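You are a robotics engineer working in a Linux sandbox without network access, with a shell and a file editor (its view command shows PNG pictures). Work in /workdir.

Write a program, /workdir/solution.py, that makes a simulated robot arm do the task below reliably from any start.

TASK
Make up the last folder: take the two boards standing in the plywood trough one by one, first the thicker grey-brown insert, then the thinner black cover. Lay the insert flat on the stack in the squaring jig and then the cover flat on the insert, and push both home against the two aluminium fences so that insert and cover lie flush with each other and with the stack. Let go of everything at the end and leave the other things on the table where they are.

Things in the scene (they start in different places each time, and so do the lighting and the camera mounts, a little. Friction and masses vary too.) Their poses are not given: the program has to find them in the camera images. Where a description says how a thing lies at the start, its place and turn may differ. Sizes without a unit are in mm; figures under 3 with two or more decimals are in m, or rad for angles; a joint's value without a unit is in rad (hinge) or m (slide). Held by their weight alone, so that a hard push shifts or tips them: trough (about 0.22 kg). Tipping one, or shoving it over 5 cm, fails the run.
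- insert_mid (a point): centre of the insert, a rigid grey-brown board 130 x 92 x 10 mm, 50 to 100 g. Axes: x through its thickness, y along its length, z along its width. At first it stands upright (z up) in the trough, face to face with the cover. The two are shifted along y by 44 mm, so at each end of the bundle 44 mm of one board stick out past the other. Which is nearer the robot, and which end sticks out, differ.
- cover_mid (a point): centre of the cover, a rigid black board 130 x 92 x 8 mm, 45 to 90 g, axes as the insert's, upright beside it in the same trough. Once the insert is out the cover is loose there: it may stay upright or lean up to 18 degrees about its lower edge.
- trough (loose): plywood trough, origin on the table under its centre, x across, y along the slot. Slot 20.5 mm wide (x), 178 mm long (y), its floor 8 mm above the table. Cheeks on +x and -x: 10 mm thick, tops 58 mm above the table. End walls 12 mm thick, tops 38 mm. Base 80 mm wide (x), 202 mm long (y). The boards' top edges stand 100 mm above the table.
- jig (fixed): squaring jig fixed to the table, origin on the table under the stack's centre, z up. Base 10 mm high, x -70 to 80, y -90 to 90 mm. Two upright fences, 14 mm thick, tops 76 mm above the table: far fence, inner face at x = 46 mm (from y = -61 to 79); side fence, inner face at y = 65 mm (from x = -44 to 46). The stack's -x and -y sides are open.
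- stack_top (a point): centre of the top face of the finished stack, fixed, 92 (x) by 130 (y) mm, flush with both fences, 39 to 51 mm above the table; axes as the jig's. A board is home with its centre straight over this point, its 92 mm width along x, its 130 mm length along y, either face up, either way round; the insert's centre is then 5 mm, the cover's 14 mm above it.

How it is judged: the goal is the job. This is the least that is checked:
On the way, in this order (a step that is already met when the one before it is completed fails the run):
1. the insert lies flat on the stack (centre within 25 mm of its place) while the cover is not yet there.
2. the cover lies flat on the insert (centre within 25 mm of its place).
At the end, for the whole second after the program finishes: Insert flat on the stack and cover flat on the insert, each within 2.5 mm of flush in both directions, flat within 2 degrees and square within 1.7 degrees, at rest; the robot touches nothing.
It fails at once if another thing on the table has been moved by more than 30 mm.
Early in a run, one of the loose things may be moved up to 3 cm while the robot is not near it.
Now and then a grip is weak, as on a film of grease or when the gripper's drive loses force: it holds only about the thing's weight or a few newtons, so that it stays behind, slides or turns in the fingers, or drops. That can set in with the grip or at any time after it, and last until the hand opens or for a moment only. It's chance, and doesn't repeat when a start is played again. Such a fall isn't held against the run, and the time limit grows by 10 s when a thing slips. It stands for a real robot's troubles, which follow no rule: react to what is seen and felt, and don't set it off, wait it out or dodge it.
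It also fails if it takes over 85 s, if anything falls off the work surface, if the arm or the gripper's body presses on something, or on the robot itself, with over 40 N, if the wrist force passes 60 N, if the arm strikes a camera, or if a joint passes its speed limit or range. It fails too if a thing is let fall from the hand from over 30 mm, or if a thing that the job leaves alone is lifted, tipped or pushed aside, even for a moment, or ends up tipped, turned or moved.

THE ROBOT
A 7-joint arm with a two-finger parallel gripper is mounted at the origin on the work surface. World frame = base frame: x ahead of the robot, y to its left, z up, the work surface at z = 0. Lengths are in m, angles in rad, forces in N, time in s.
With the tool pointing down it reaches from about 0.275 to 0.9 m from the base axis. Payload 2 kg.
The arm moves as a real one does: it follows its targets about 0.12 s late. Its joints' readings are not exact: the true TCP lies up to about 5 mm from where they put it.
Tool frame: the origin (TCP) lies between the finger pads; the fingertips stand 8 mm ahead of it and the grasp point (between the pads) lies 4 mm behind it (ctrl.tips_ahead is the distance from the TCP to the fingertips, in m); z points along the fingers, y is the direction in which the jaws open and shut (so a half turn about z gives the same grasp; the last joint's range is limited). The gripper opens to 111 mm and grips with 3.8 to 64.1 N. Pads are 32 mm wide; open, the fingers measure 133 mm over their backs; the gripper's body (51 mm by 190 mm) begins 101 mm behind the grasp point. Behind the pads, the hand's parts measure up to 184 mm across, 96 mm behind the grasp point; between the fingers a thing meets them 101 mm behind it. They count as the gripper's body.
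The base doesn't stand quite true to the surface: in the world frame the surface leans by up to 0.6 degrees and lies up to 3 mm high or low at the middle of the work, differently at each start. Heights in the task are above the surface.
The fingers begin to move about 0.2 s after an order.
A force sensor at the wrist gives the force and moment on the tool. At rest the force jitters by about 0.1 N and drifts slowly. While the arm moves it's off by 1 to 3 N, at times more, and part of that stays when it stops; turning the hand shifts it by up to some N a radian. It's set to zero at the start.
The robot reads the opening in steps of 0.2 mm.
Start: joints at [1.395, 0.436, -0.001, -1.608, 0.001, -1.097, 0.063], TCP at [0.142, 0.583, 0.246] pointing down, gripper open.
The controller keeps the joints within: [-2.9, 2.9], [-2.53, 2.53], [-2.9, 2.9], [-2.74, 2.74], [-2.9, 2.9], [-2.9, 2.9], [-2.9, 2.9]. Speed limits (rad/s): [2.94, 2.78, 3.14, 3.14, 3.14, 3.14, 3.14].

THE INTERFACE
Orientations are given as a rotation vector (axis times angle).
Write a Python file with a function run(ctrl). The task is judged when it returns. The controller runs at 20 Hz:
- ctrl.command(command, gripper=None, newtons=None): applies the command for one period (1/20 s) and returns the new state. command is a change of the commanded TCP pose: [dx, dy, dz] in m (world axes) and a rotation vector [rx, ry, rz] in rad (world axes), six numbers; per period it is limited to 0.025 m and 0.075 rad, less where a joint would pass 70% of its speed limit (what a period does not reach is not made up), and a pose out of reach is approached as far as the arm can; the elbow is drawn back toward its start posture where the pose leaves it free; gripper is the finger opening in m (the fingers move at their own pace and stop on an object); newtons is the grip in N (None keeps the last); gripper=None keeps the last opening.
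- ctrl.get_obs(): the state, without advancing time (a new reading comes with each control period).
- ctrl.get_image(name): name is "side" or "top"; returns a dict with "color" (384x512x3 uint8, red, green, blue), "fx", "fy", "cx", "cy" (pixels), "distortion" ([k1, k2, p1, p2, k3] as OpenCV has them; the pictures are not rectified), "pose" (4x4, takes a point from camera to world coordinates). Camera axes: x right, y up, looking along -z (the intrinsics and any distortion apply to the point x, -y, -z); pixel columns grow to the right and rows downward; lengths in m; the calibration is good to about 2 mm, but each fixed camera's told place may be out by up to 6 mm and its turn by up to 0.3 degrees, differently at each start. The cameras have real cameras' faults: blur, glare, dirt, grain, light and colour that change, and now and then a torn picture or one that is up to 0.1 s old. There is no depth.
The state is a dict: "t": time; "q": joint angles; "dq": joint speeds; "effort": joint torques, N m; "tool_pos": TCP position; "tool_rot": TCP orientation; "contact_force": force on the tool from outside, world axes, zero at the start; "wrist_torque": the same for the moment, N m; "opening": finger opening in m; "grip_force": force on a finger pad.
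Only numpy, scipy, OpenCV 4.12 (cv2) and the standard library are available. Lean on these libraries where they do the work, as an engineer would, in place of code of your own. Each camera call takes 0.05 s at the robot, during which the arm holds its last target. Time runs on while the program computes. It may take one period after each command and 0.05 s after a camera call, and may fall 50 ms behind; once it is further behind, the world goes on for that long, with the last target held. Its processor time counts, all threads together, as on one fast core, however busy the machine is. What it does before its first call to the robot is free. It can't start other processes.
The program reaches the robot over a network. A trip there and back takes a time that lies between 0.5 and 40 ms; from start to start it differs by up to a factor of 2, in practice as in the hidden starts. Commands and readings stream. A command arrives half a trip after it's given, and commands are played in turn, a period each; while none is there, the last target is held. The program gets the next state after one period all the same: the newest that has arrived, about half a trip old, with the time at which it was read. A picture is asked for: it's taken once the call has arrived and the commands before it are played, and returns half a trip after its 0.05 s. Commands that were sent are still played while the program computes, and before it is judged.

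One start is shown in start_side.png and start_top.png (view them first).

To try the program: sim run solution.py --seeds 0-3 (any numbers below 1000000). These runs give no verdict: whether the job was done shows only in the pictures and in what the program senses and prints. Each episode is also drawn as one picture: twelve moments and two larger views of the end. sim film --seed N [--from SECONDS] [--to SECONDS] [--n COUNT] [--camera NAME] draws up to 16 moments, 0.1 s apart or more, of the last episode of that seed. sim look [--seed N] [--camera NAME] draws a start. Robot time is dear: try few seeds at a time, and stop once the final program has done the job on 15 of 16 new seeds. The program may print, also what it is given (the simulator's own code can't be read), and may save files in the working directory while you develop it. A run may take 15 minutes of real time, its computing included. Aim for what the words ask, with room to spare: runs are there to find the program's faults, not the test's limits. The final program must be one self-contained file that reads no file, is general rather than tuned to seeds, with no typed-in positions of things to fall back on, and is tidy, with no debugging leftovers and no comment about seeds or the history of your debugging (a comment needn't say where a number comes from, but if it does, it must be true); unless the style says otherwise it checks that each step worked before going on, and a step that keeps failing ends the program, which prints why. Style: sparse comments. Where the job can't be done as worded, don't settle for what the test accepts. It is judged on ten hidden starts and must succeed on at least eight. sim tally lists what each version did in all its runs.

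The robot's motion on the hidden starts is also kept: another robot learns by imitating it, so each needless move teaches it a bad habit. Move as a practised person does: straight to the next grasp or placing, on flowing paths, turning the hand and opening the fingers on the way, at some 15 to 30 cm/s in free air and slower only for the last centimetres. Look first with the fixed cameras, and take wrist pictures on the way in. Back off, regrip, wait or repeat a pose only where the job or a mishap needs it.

View /workdir/start_side.png

View /workdir/start_top.png

```bash
cd /workdir; ls -la; sim --help; nproc; python3 -V; python3 -c "import scipy, cv2, numpy; print(scipy.__version__, cv2.__version__, numpy.__version__)"; python3 -c "import matplotlib"
```

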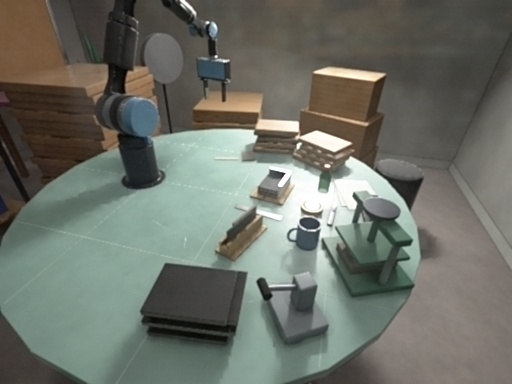

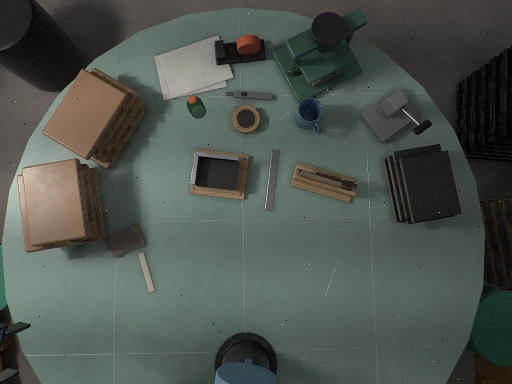

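```text
total 496
drwxr-xr-x  3 agent agent   4096 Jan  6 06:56 .
drwxr-xr-x 23 root  root    4096 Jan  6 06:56 ..
drwxr-xr-x  2 agent agent   4096 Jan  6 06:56 pics
-rw-r--r--  1 agent agent 225584 Jan  1  1970 start_side.png
-rw-r--r--  1 agent agent 264477 Jan  1  1970 start_top.png
usage: sim [-h] {run,look,film,tally} ...

positional arguments:
  {run,look,film,tally}

options:
  -h, --help            show this help message and exit
4
Python 3.13.15
1.16.1 4.12.0 2.3.5
Traceback (most recent call last):
  File "<string>", line 1, in <module>
    import matplotlib
ModuleNotFoundError: No module named 'matplotlib'
```

```bash
cd /workdir; for c in run look film tally; do sim $c --help; done; ls pics; sim tally
```

```bash
cd /workdir; python3 -c "
import cv2
a=cv2.imread('start_top.png');b=cv2.imread('start_side.png');print(a.shape,b.shape)
a=cv2.resize(a[120:240,170:380],None,fx=6,fy=6,interpolation=cv2.INTER_CUBIC)
b=cv2.resize(b[150:270,160:370],None,fx=6,fy=6,interpolation=cv2.INTER_CUBIC)
cv2.imwrite('z.png',cv2.vconcat([a,b]))"
```

View /workdir/z.png

```text
usage: sim run [-h] [--seeds SEEDS] [--film] program

positional arguments:
  program

options:
  -h, --help     show this help message and exit
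  --seeds SEEDS
  --film
usage: sim look [-h] [--seed SEED] [--camera CAMERA]

options:
  -h, --help       show this help message and exit
  --seed SEED
  --camera CAMERA
usage: sim film [-h] [--seed SEED] [--from START] [--to STOP] [--n N]
                [--camera CAMERA]

options:
  -h, --help       show this help message and exit
  --seed SEED
  --from START
  --to STOP
  --n N
  --camera CAMERA
usage: sim tally [-h] [program]

positional arguments:
  program

options:
  -h, --help  show this help message and exit
no runs yet
```

```text
(384, 512, 3) (384, 512, 3)
```

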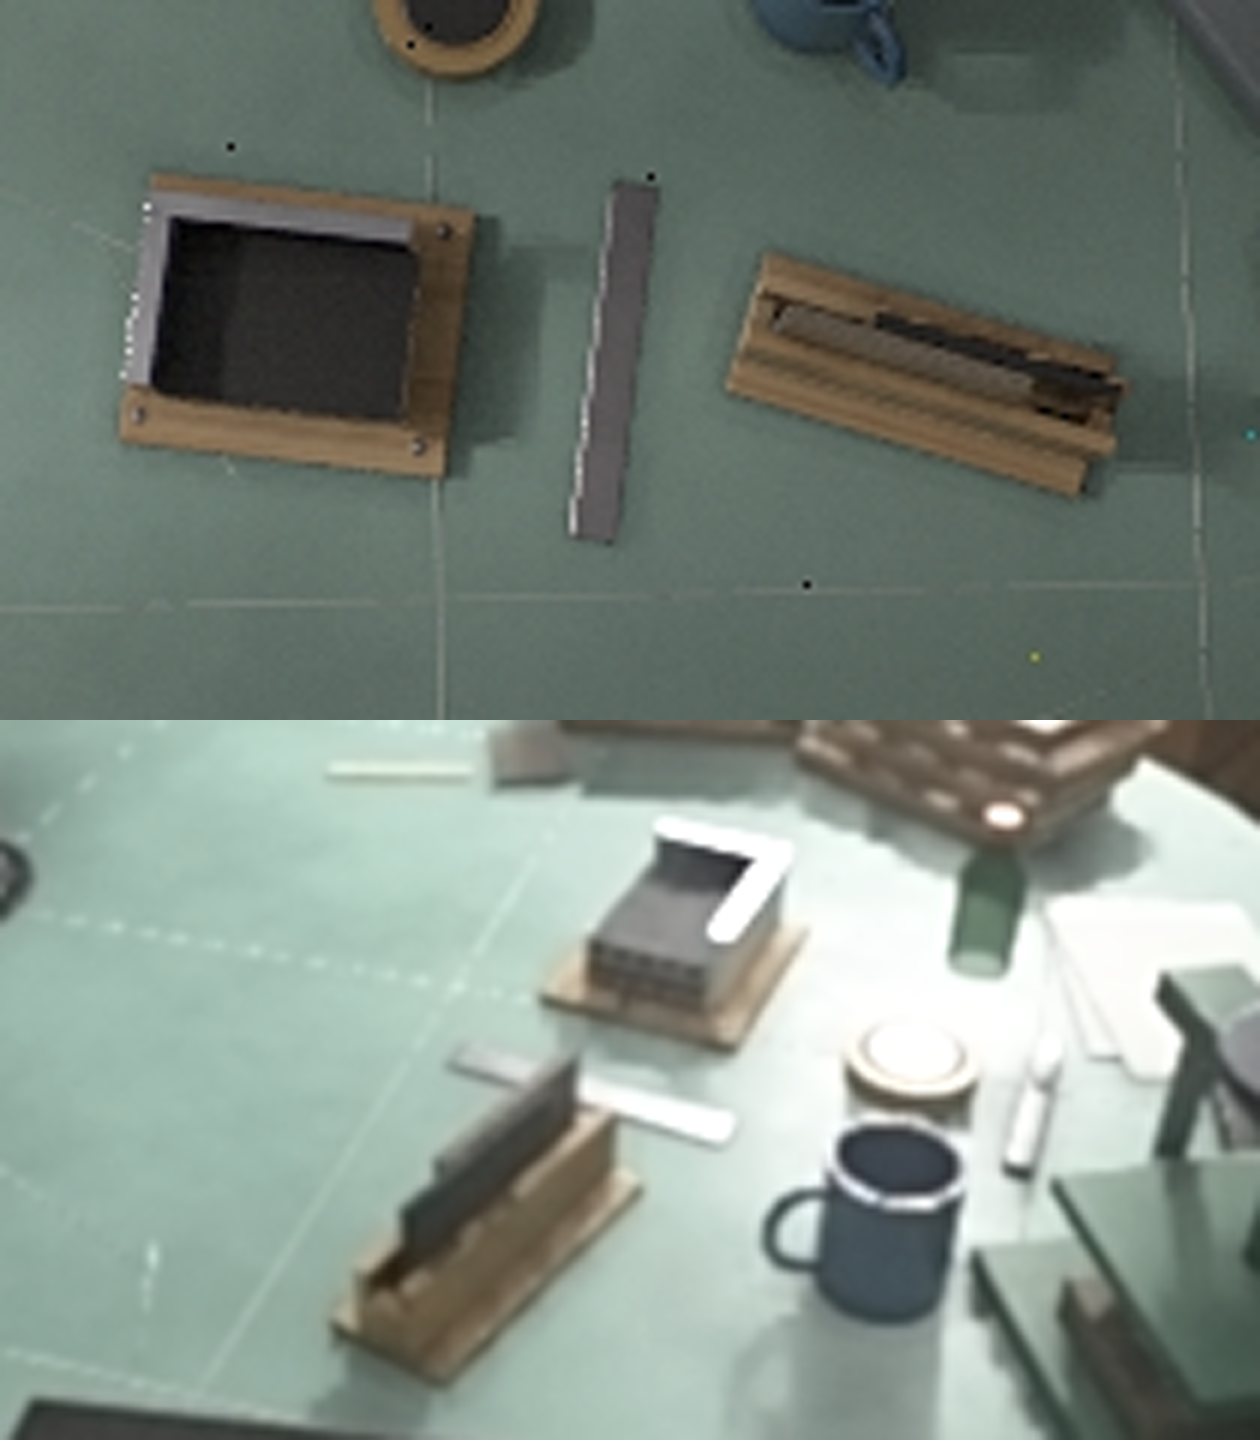

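```bash
cd /workdir; for s in 1 2 3 4 5 6 7 8; do sim look --seed $s; done; ls pics
```

```text
picture: /workdir/pics/look_1.png
picture: /workdir/pics/look_2.png
picture: /workdir/pics/look_3.png
picture: /workdir/pics/look_4.png
picture: /workdir/pics/look_5.png
picture: /workdir/pics/look_6.png
picture: /workdir/pics/look_7.png
picture: /workdir/pics/look_8.png
look_1.png
look_2.png
look_3.png
look_4.png
look_5.png
look_6.png
look_7.png
look_8.png
```

```bash
cd /workdir; python3 -c "
import cv2
ims=[cv2.imread(f'pics/look_{i}.png') for i in range(1,9)];print(ims[0].shape)
cv2.imwrite('z.png',cv2.vconcat([cv2.hconcat(ims[i:i+2]) for i in range(0,8,2)]))"
```

View /workdir/z.png

```text
(384, 512, 3)
```

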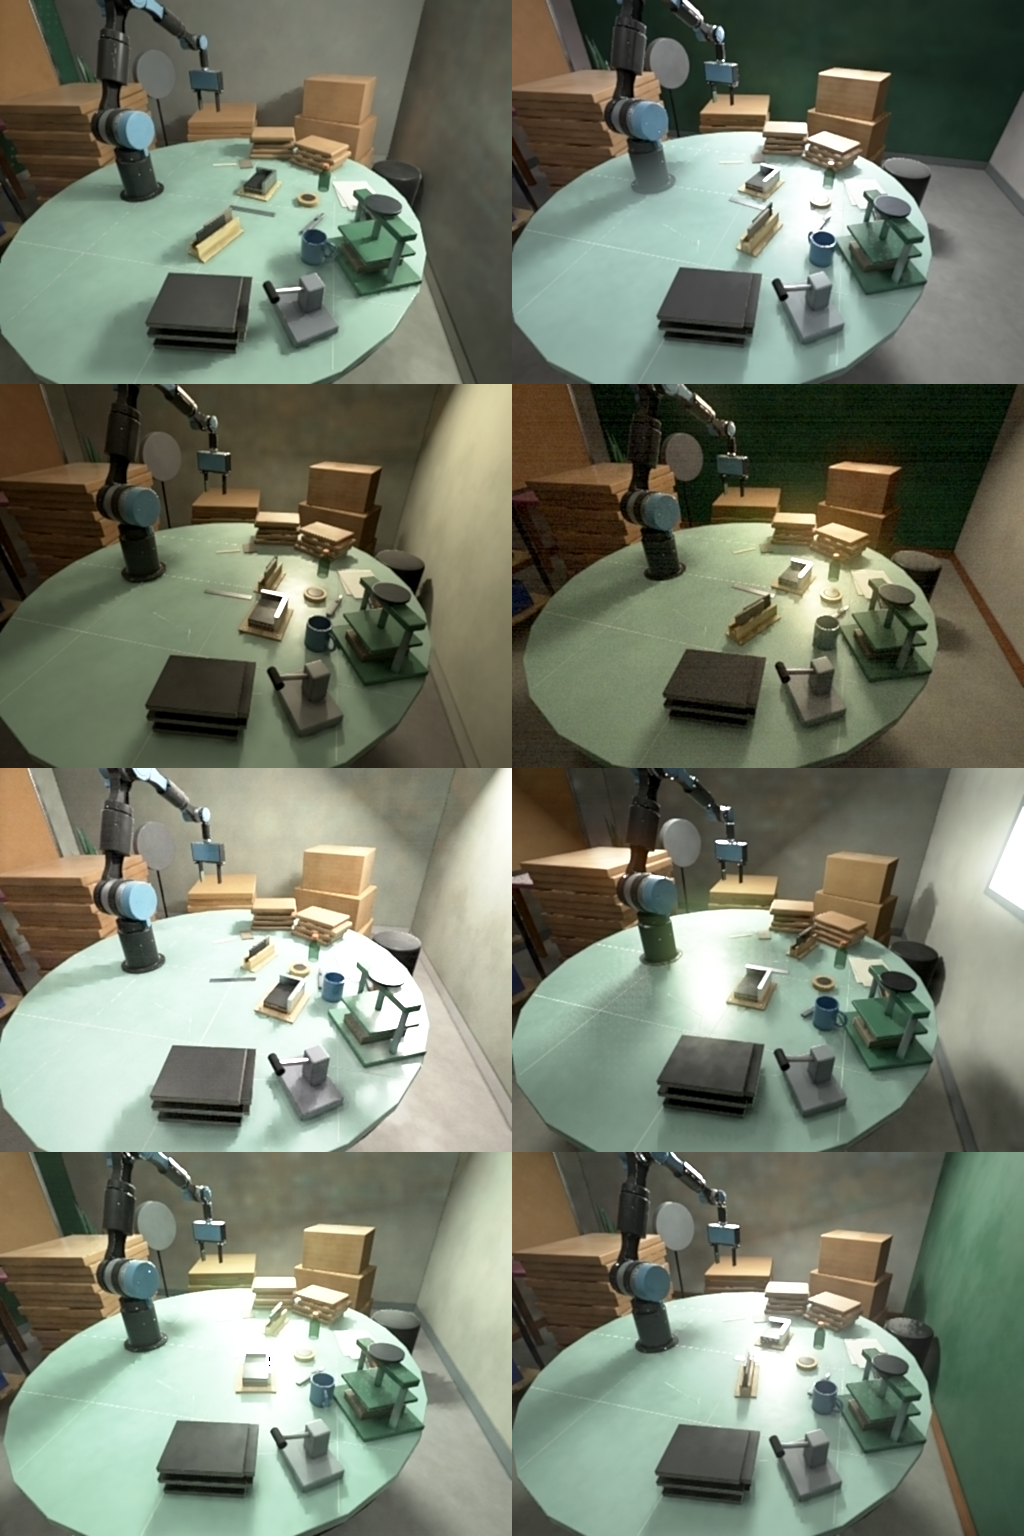

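```bash
cd /workdir; mkdir -p looks; for s in 1 2 3 4 5 6 7 8; do cp pics/look_$s.png looks/side_$s.png; sim look --seed $s --camera top; done; ls pics; python3 -c "
import cv2,glob
ims=[cv2.imread(sorted(glob.glob(f'pics/look_{i}*.png'))[-1]) for i in range(1,9)];print(ims[0].shape)
cv2.imwrite('z.png',cv2.vconcat([cv2.hconcat(ims[i:i+2]) for i in range(0,8,2)]))"
```

View /workdir/z.png

```text
picture: /workdir/pics/look_9.png
picture: /workdir/pics/look_10.png
picture: /workdir/pics/look_11.png
picture: /workdir/pics/look_12.png
picture: /workdir/pics/look_13.png
picture: /workdir/pics/look_14.png
picture: /workdir/pics/look_15.png
picture: /workdir/pics/look_16.png
look_1.png
look_10.png
look_11.png
look_12.png
look_13.png
look_14.png
look_15.png
look_16.png
look_2.png
look_3.png
look_4.png
look_5.png
look_6.png
look_7.png
look_8.png
look_9.png
(384, 512, 3)
```

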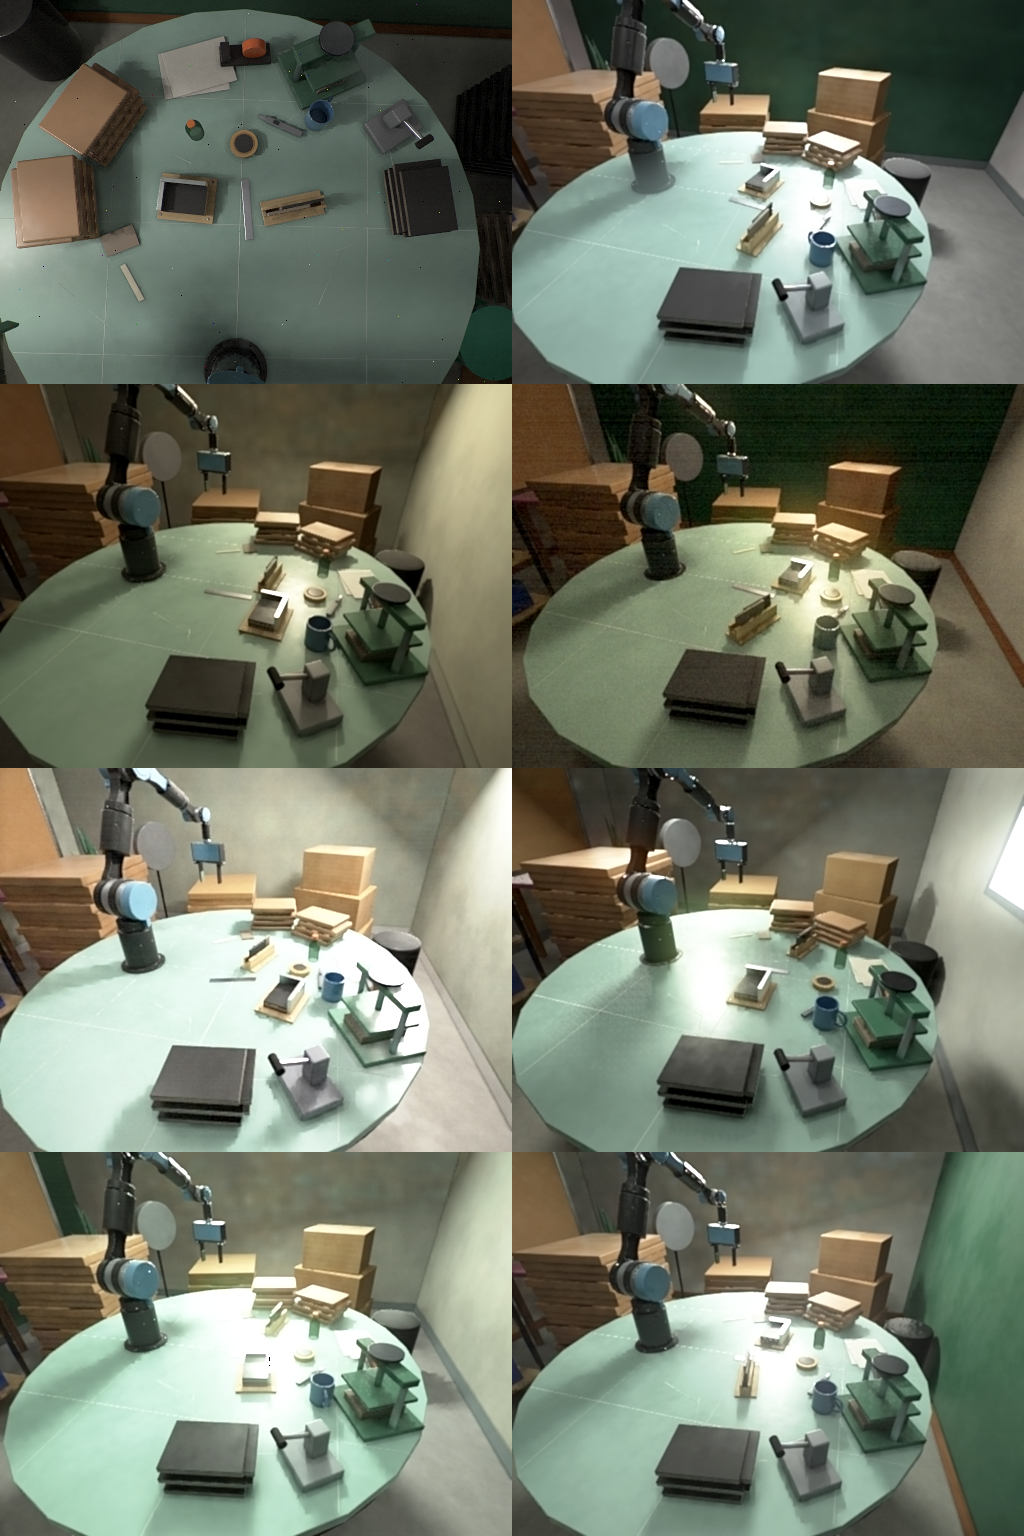

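```bash
cd /workdir; python3 -c "
import cv2,glob
ims=[cv2.imread(f'pics/look_{i}.png') for i in range(9,17)]
ims=[cv2.resize(a[80:280,110:400],None,fx=2.5,fy=2.5,interpolation=cv2.INTER_CUBIC) for a in ims]
cv2.imwrite('z.png',cv2.vconcat([cv2.hconcat(ims[i:i+2]) for i in range(0,8,2)]))"
```

View /workdir/z.png

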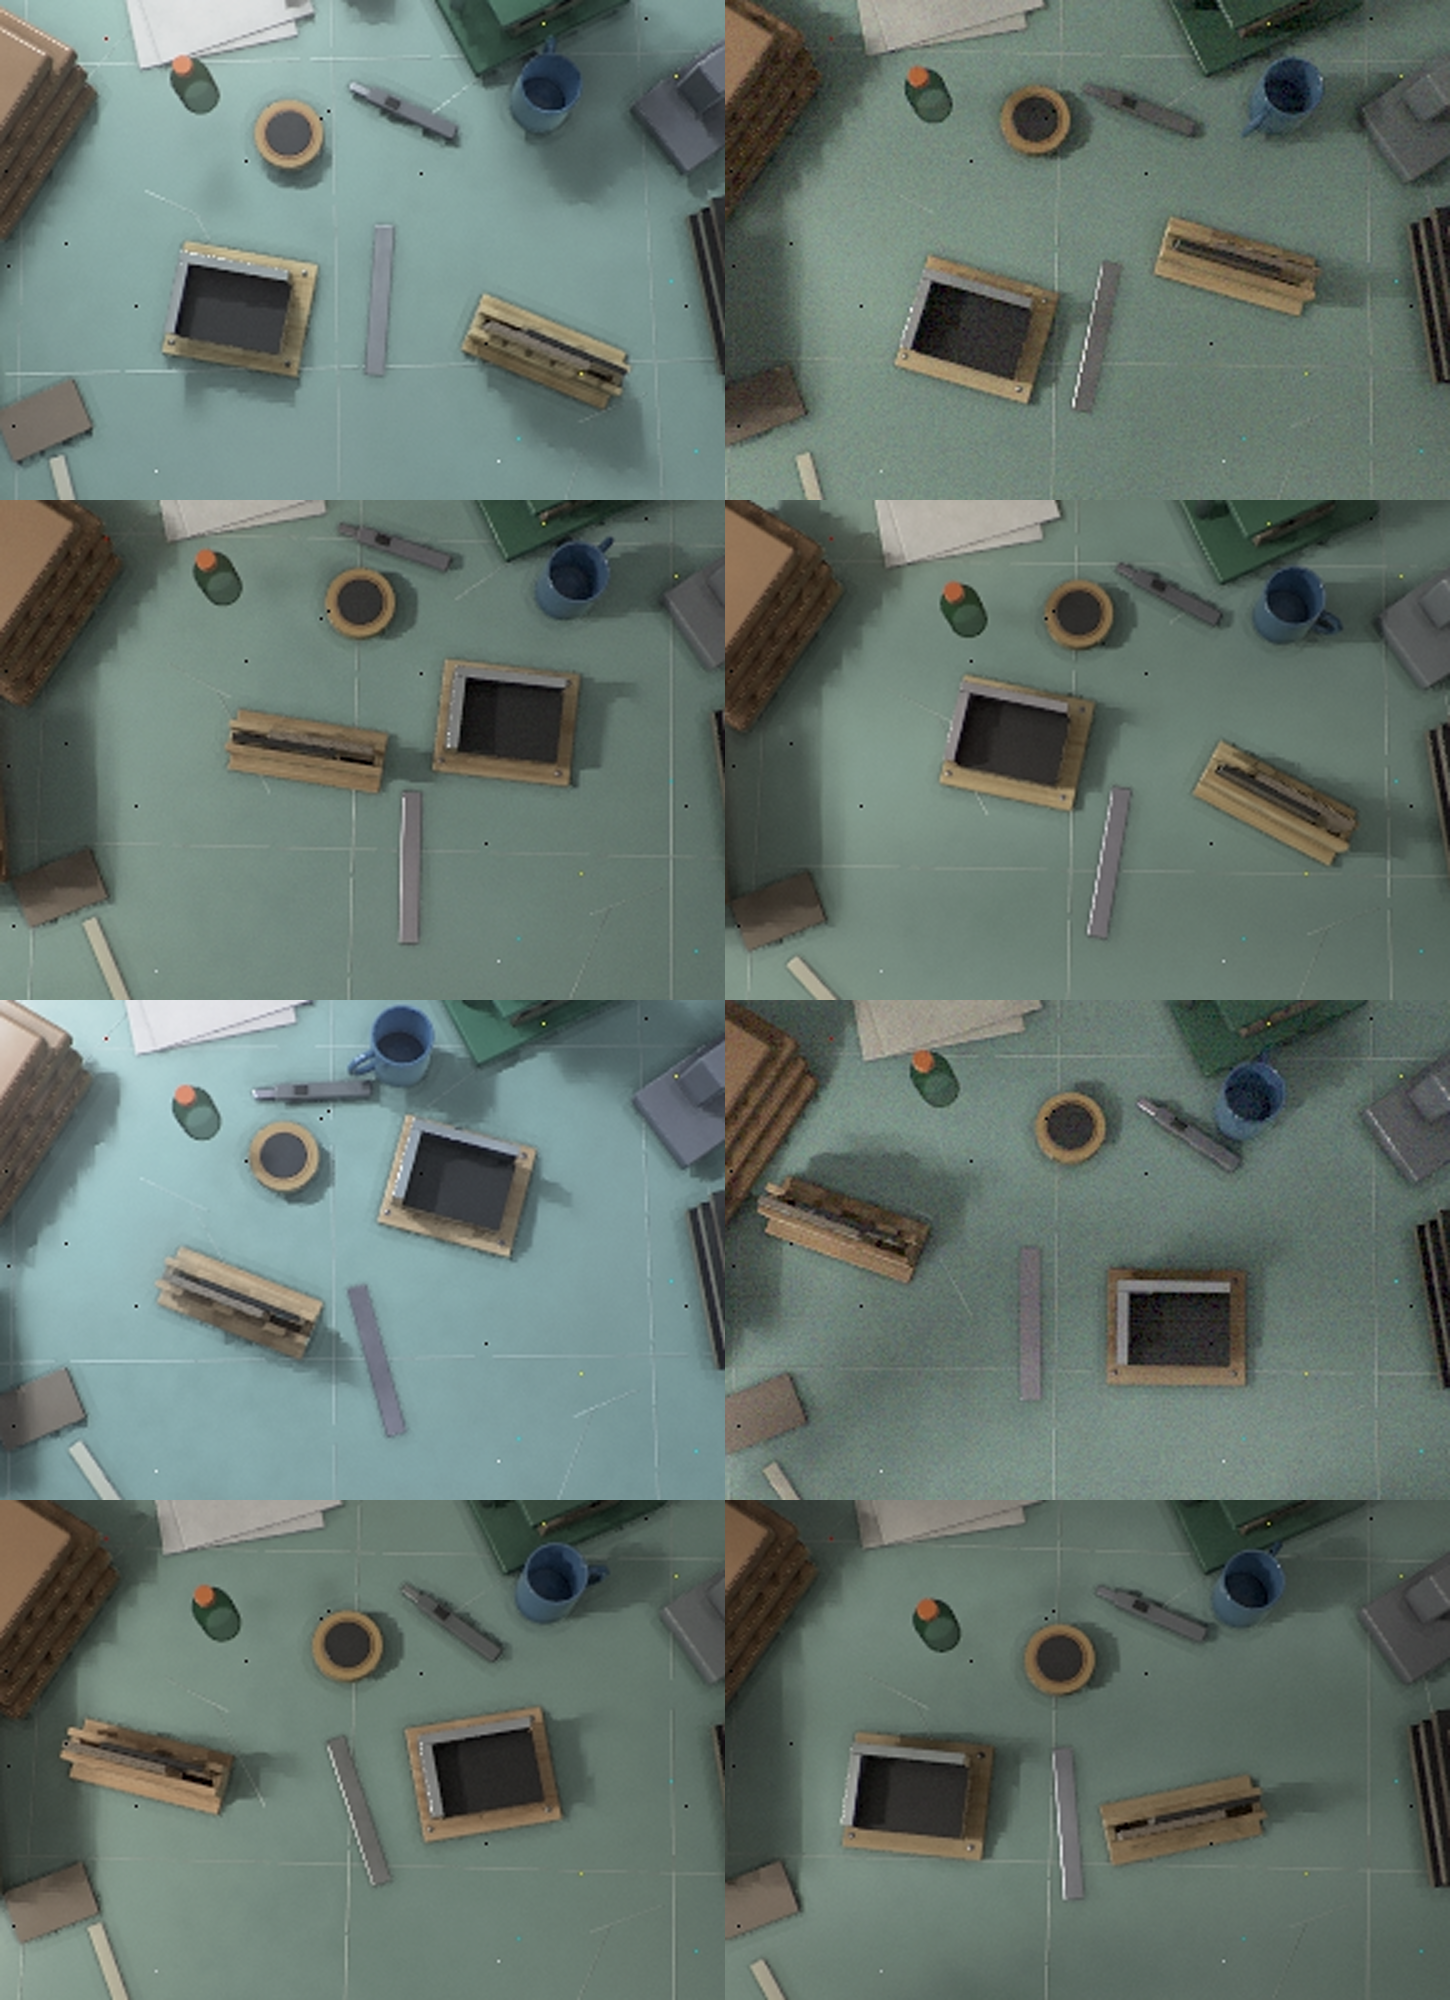

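```bash
cd /workdir; mkdir -p data; cat > probe1.py <<'E'
import numpy as np, pickle, time
from scipy.spatial.transform import Rotation as R
def run(ctrl):
    log=[]; ims=[]
    o=ctrl.get_obs(); print(o, ctrl.tips_ahead, [a for a in dir(ctrl) if not a.startswith('_')])
    def snap():
        for n in ('top','side'):
            ims.append((n,ctrl.get_image(n),ctrl.get_obs()))
    snap()
    for n,i,_ in ims: print(n,{k:v for k,v in i.items() if k!='color'})
    st=dict(p=np.array(o['tool_pos']),r=R.from_rotvec(o['tool_rot']))
    def go(p,r,T,g=None):
        n=int(T*20); p0,r0=st['p'],st['r']; w=(r*r0.inv()).as_rotvec()
        for k in range(1,n+9):
            u=min(k/n,1); s=u*u*(3-2*u)
            pp=p0+(np.array(p)-p0)*s; rr=R.from_rotvec(w*s)*r0
            o=ctrl.command(np.r_[pp-st['p'],(rr*st['r'].inv()).as_rotvec()],gripper=g)
            st['p'],st['r']=pp,rr
            log.append(dict(o,cp=pp,cr=rr.as_rotvec(),g=g))
        print(np.round(o['t'],2),np.round(o['tool_pos']-pp,4),np.round(o['q'],2),np.round(o['contact_force'],1),o['opening'])
    def ori(yaw,pitch,roll=0): return R.from_euler('z',yaw,degrees=True)*R.from_euler('y',-pitch,degrees=True)*R.from_euler('x',roll,degrees=True)*R.from_matrix([[0,S,0],[S,0,0],[0,0,-1]])
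    print(st['r'].as_matrix().round(2))
    S=np.sign(st['r'].as_matrix()[0,1])
    go([.52,.1,.25],ori(0,0),2.5,.04); snap()
    go([.52,-.15,.2],ori(0,55),2.2,0.0); snap()
    go([.45,-.15,.2],ori(12,55),1.,.111); snap()
    go([.5,-.45,.32],ori(-10,0,25),2.5,0.06); snap()
    go([.5,-.55,.3],ori(0,0,0),1.2,0.06); snap()
    go([.5,-.55,.3],ori(-80,0,0),2,0.06); snap()
    pickle.dump((log,ims),open('data/probe1.pkl','wb'))
E
time sim run probe1.py --seeds 0
```

```text
seed 0: ran (16.27 s, 0.05 s of it while the program computed)
  peaks (forces smoothed over 0.04 s; joint_speed as a share of its limit): {'wrist_N': 1.99, 'joint_speed': 0.71}
  printed:
    {'t': 0.0, 'q': array([ 1.39539507e+00,  4.36974657e-01, -1.12217509e-03, -1.60822673e+00,
            7.20503828e-04, -1.09712148e+00,  6.30092651e-02]), 'dq': array([-2.78821385e-03, -1.22055618e-03, -2.39173231e-03, -8.03002034e-05,
            1.28522122e-03,  4.00355647e-03,  5.39867034e-04]), 'effort': array([-1.55994906e-02, -3.94276393e+01, -2.09468847e+00,  1.51628772e+01,
           -6.97568623e-01, -2.62641103e-02,  9.20149733e-03]), 'tool_pos': array([0.14238208, 0.5828091 , 0.24604874]), 'tool_rot': array([ 2.47087867e+00,  1.93961003e+00, -1.02902087e-03]), 'contact_force': array([0., 0., 0.]), 'wrist_torque': array([-0.00172556, -0.00111616, -0.00259552]), 'grip_force': 0.0, 'opening': 0.111241} 0.008 ['MotionError', 'command', 'get_image', 'get_obs', 'tips_ahead']
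    top {'fx': 368.848, 'fy': 368.73066666666665, 'cx': 257.58, 'cy': 191.2493333333333, 'distortion': array([ 7.630e-03, -4.988e-02, -9.000e-05, -4.700e-04,  3.309e-02]), 'pose': array([[-0.00734579,  0.99545778, -0.09492025,  0.46186902],
           [-0.99996689, -0.00764487, -0.00278761, -0.05381644],
           [-0.00350061,  0.09489663,  0.99548098,  1.20108385],
           [ 0.        ,  0.        ,  0.        ,  1.        ]])}
    side {'fx': 279.75466666666665, 'fy': 279.584, 'cx': 256.57733333333334, 'cy': 195.42533333333333, 'distortion': array([0., 0., 0., 0., 0.]), 'pose': array([[ 0.96855391, -0.13379532,  0.20976686,  0.80997784],
           [ 0.24860086,  0.48637455, -0.837638  , -1.0014092 ],
           [ 0.01004678,  0.86344578,  0.5043416 ,  0.64006747],
           [ 0.        ,  0.        ,  0.        ,  1.        ]])}
    [[ 0.24  0.97 -0.  ]
     [ 0.97 -0.24 -0.  ]
     [-0.   -0.   -1.  ]]
    3.05 [0.0002 0.0014 0.0003] [ 0.4   0.35 -0.17 -1.75  0.07 -1.05 -1.37] [ 0.   0.2 -0.2] 0.039999
    5.81 [0.0118 0.0515 0.0454] [-0.64  0.03  0.39 -2.33  1.14 -0.18 -2.89] [-0.1  0.5 -0.3] 0.000398
    7.37 [0.0171 0.0608 0.0704] [-0.22 -0.01 -0.18 -2.26  0.91 -0.45 -2.89] [-0.3  0.2 -0.3] 0.111042
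    10.42 [0.0173 0.0623 0.0715] [-0.73  0.76  0.1  -0.75  0.18 -2.06 -2.04] [0.1 0.1 0.4] 0.059899
    12.19 [0.0172 0.0617 0.0706] [-0.64  0.73  0.06 -0.85 -0.21 -1.78 -2.17] [-0.1  0.2 -0.3] 0.059899
    14.75 [0.0177 0.0621 0.0703] [-0.8   0.76  0.06 -0.75  0.11 -1.86 -0.88] [ 0.4 -0.7 -0.1] 0.059899
seed 0 drawn, picture: /workdir/pics/film_1_0.png
1 run

real	0m19.236s
user	0m0.023s
sys	0m0.037s
```

View /workdir/pics/film_1_0.png

```bash
cd /workdir; cat > kin_id.py <<'E'
import numpy as np, pickle
from scipy.spatial.transform import Rotation as R
from scipy.optimize import least_squares
log,ims=pickle.load(open('data/probe1.pkl','rb'))
Q=np.array([o['q'] for o in log]);P=np.array([o['tool_pos'] for o in log]);Rt=R.from_rotvec([o['tool_rot'] for o in log])
np.set_printoptions(precision=4,suppress=True,linewidth=150)
import itertools
def rots(ax,Q):
    out=[R.identity(len(Q))]
    for j in range(7): out.append(out[-1]*R.from_rotvec(np.outer(Q[:,j],ax[j])))
    return out
best=[]
for s in itertools.product([1,-1],repeat=6):
    ax=np.array([[0,0,1],[0,s[0],0],[0,0,s[1]],[0,s[2],0],[0,0,s[3]],[0,s[4],0],[0,0,s[5]]],float)
    d=rots(ax,Q)[-1].inv()*Rt
    best.append(((d*d.mean().inv()).magnitude().mean(),s,d.mean().as_matrix()))
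best.sort(key=lambda x:x[0]); print(best[0],best[1][:2])
s=best[0][1];ax=np.array([[0,0,1],[0,s[0],0],[0,0,s[1]],[0,s[2],0],[0,0,s[3]],[0,s[4],0],[0,0,s[5]]],float)
rs=rots(ax,Q)
A=np.concatenate([r.as_matrix() for r in rs],2).reshape(-1,24)
x,res,rk,sv=np.linalg.lstsq(A,P.ravel(),rcond=1e-4);print(x.reshape(8,3),rk,np.abs(A@x-P.ravel()).max())
for o in log[::8]: print(round(o['t'],2),o['q'],o['contact_force'])
E
python3 kin_id.py
```

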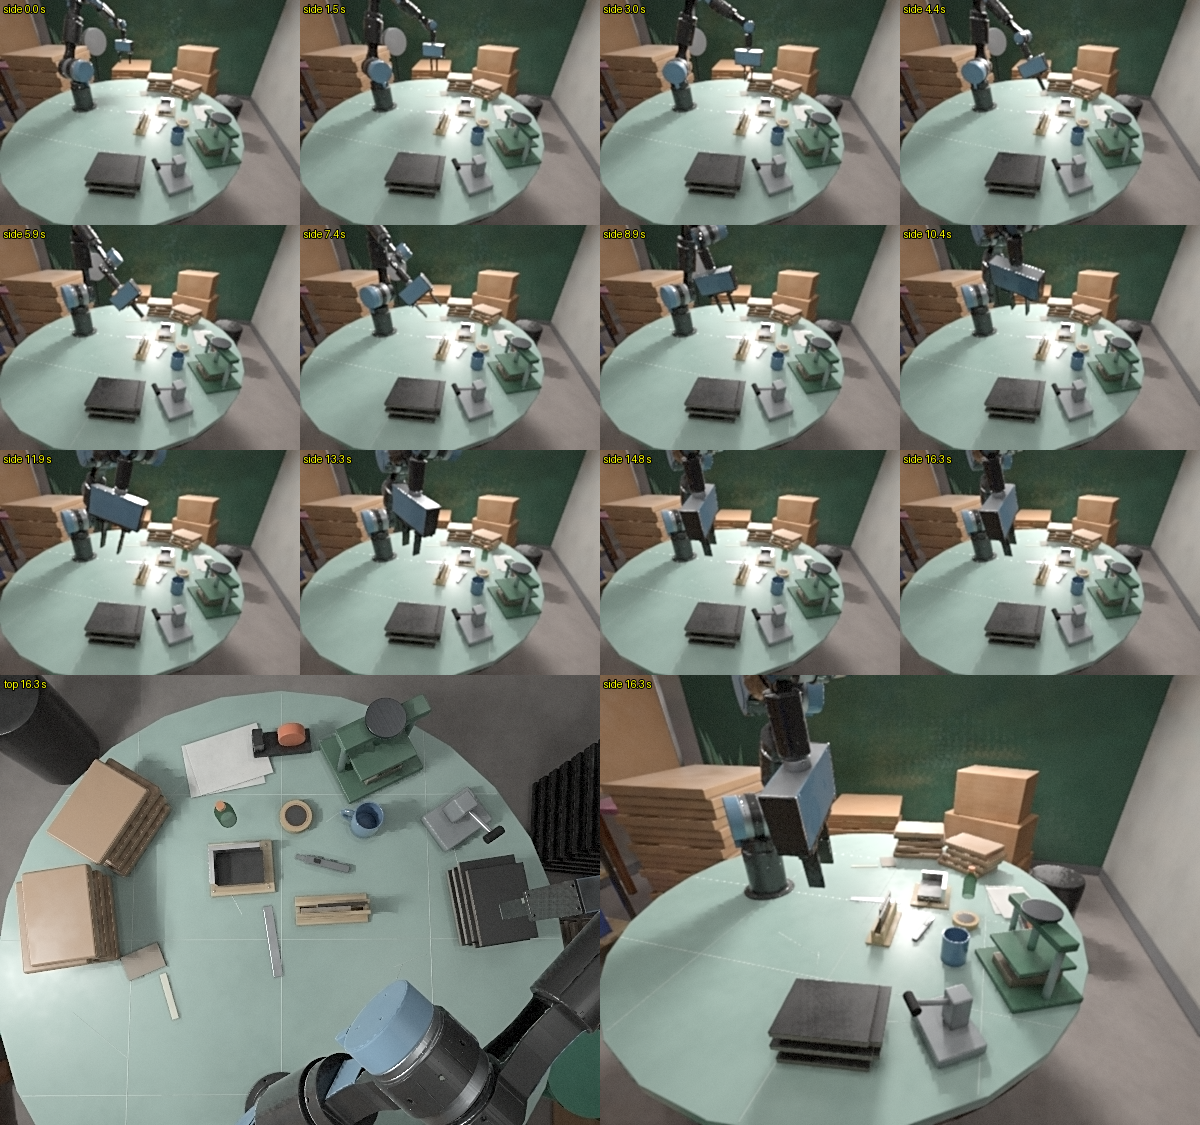

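```text
(np.float64(7.968778000342069e-16), (1, 1, -1, 1, -1, 1), array([[-1., -0.,  0.],
       [ 0., -1.,  0.],
       [ 0.,  0.,  1.]])) (np.float64(0.2903118351522433), (1, -1, -1, 1, -1, 1))
[[-0.      0.      0.1538]
 [ 0.      0.045   0.1538]
 [-0.      0.045   0.2641]
 [ 0.     -0.039   0.2641]
 [ 0.     -0.039   0.2111]
 [-0.     -0.025   0.2111]
 [ 0.     -0.025   0.1736]
 [ 0.      0.      0.1736]] 17 1.6653345369377348e-15
0.2 [ 1.3954  0.437  -0.0011 -1.6082  0.0007 -1.0971  0.063 ] [-0.2329 -0.0607 -0.2773]
0.6 [ 1.3692  0.4114 -0.0119 -1.6494  0.0053 -1.0817  0.0115] [-0.9221  0.2977 -0.1551]
1.0 [ 1.2625  0.3328 -0.0532 -1.7677  0.0199 -1.0409 -0.178 ] [-0.3061  0.5995 -0.765 ]
1.4 [ 1.0766  0.263  -0.1184 -1.868   0.0363 -1.0109 -0.4895] [-0.2624  1.5841 -0.6018]
1.8 [ 0.8288  0.2522 -0.1827 -1.8849  0.0545 -1.0054 -0.8646] [-0.7201  0.3943 -0.3776]
2.2 [ 0.5828  0.2996 -0.2071 -1.8226  0.0718 -1.0231 -1.1863] [-1.1395 -0.206  -0.0774]
2.6 [ 0.4251  0.3462 -0.1968 -1.7556  0.0767 -1.0447 -1.3586] [-0.1518 -0.7283 -0.2076]
3.0 [ 0.3978  0.3529 -0.1751 -1.7455  0.0708 -1.049  -1.3753] [-0.0929 -0.0632 -0.1438]
3.56 [ 0.3839  0.3354 -0.166  -1.7762  0.0584 -1.0091 -1.3756] [ 0.0292  0.1533 -0.3575]
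3.96 [ 0.3691  0.2564 -0.2044 -1.9298  0.0304 -0.7786 -1.4168] [-0.305   0.8063 -0.1386]
4.36 [ 0.2999  0.1744 -0.248  -2.1477  0.0506 -0.3998 -1.5557] [-0.2119  0.8157 -0.6995]
4.76 [-0.2543  0.0898  0.1597 -2.3348  0.5601 -0.1082 -2.2162] [-0.2824 -0.2419 -0.4058]
5.16 [-0.7299  0.0371  0.5103 -2.3701  1.1515 -0.1387 -2.8852] [-1.4492 -1.3337 -1.4016]
5.56 [-0.6478  0.0279  0.3923 -2.3293  1.1436 -0.1743 -2.8869] [0.0191 0.1372 0.1051]
6.12 [-0.6438  0.0301  0.385  -2.3272  1.1418 -0.1773 -2.8869] [-0.0347  0.3495 -0.2828]
6.52 [-0.5273  0.0093  0.1967 -2.3101  1.0471 -0.2915 -2.8869] [-0.7837 -0.4832 -0.5749]
6.92 [-0.265  -0.009  -0.1262 -2.2707  0.9285 -0.4294 -2.8869] [-1.1212  0.1284  0.5   ]
7.32 [-0.2176 -0.0124 -0.181  -2.2638  0.9096 -0.4506 -2.8869] [-0.159   0.0043 -0.1901]
7.88 [-0.2209 -0.0077 -0.1827 -2.2397  0.8524 -0.4821 -2.8685] [-0.2462  1.1459 -0.0432]
8.28 [-0.2748  0.0535 -0.2017 -2.0853  0.6431 -0.6817 -2.6538] [-0.1521  0.5625 -0.1254]
8.68 [-0.3777  0.1916 -0.2083 -1.8132  0.4867 -1.0113 -2.4831] [-0.1075 -0.4119 -0.546 ]
9.07 [-0.5088  0.3773 -0.1603 -1.4745  0.3794 -1.3792 -2.344 ] [-0.4035 -0.352   0.5882]
9.47 [-0.6273  0.5707 -0.0701 -1.1205  0.2915 -1.7268 -2.2134] [ 0.1221 -0.4531  0.6892]
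9.88 [-0.702   0.727   0.0294 -0.8273  0.2208 -1.9915 -2.1077] [-0.3474 -0.0186  0.3842]
10.28 [-0.7288  0.7662  0.0899 -0.7477  0.1845 -2.0639 -2.0485] [-0.1435 -0.3007  0.3088]
10.84 [-0.7404  0.7597  0.1241 -0.7552  0.1521 -2.0566 -2.033 ] [-0.0388  0.3639 -0.0079]
11.24 [-0.7093  0.7527  0.1166 -0.7629 -0.0008 -1.9785 -2.0959] [-0.3471  0.5771  0.0168]
11.64 [-0.6582  0.7342  0.0717 -0.8232 -0.1614 -1.8328 -2.1594] [-0.3821 -0.3466  1.0845]
12.04 [-0.6417  0.7263  0.0546 -0.8528 -0.2086 -1.7773 -2.1716] [-0.138   0.0922 -0.1044]
12.6 [-0.6442  0.7263  0.0575 -0.8507 -0.2092 -1.7807 -2.1551] [0.0692 0.6262 0.1483]
13.0 [-0.66    0.7603  0.0497 -0.7831 -0.1597 -1.8414 -1.9659] [ 0.192  -0.1301  0.0756]
13.4 [-0.696   0.7991  0.0375 -0.7025 -0.0643 -1.9106 -1.6238] [ 0.0931  0.1883 -0.1266]
13.8 [-0.7398  0.805   0.0264 -0.6834  0.045  -1.9216 -1.2473] [ 0.0897 -0.8744  0.5325]
14.2 [-0.7727  0.7809  0.0216 -0.7201  0.1182 -1.8823 -0.9698] [ 0.5563 -0.1747 -0.0626]
14.6 [-0.7904  0.7655  0.0478 -0.7432  0.1206 -1.8633 -0.8884] [ 0.5695 -0.3188  0.0844]
```

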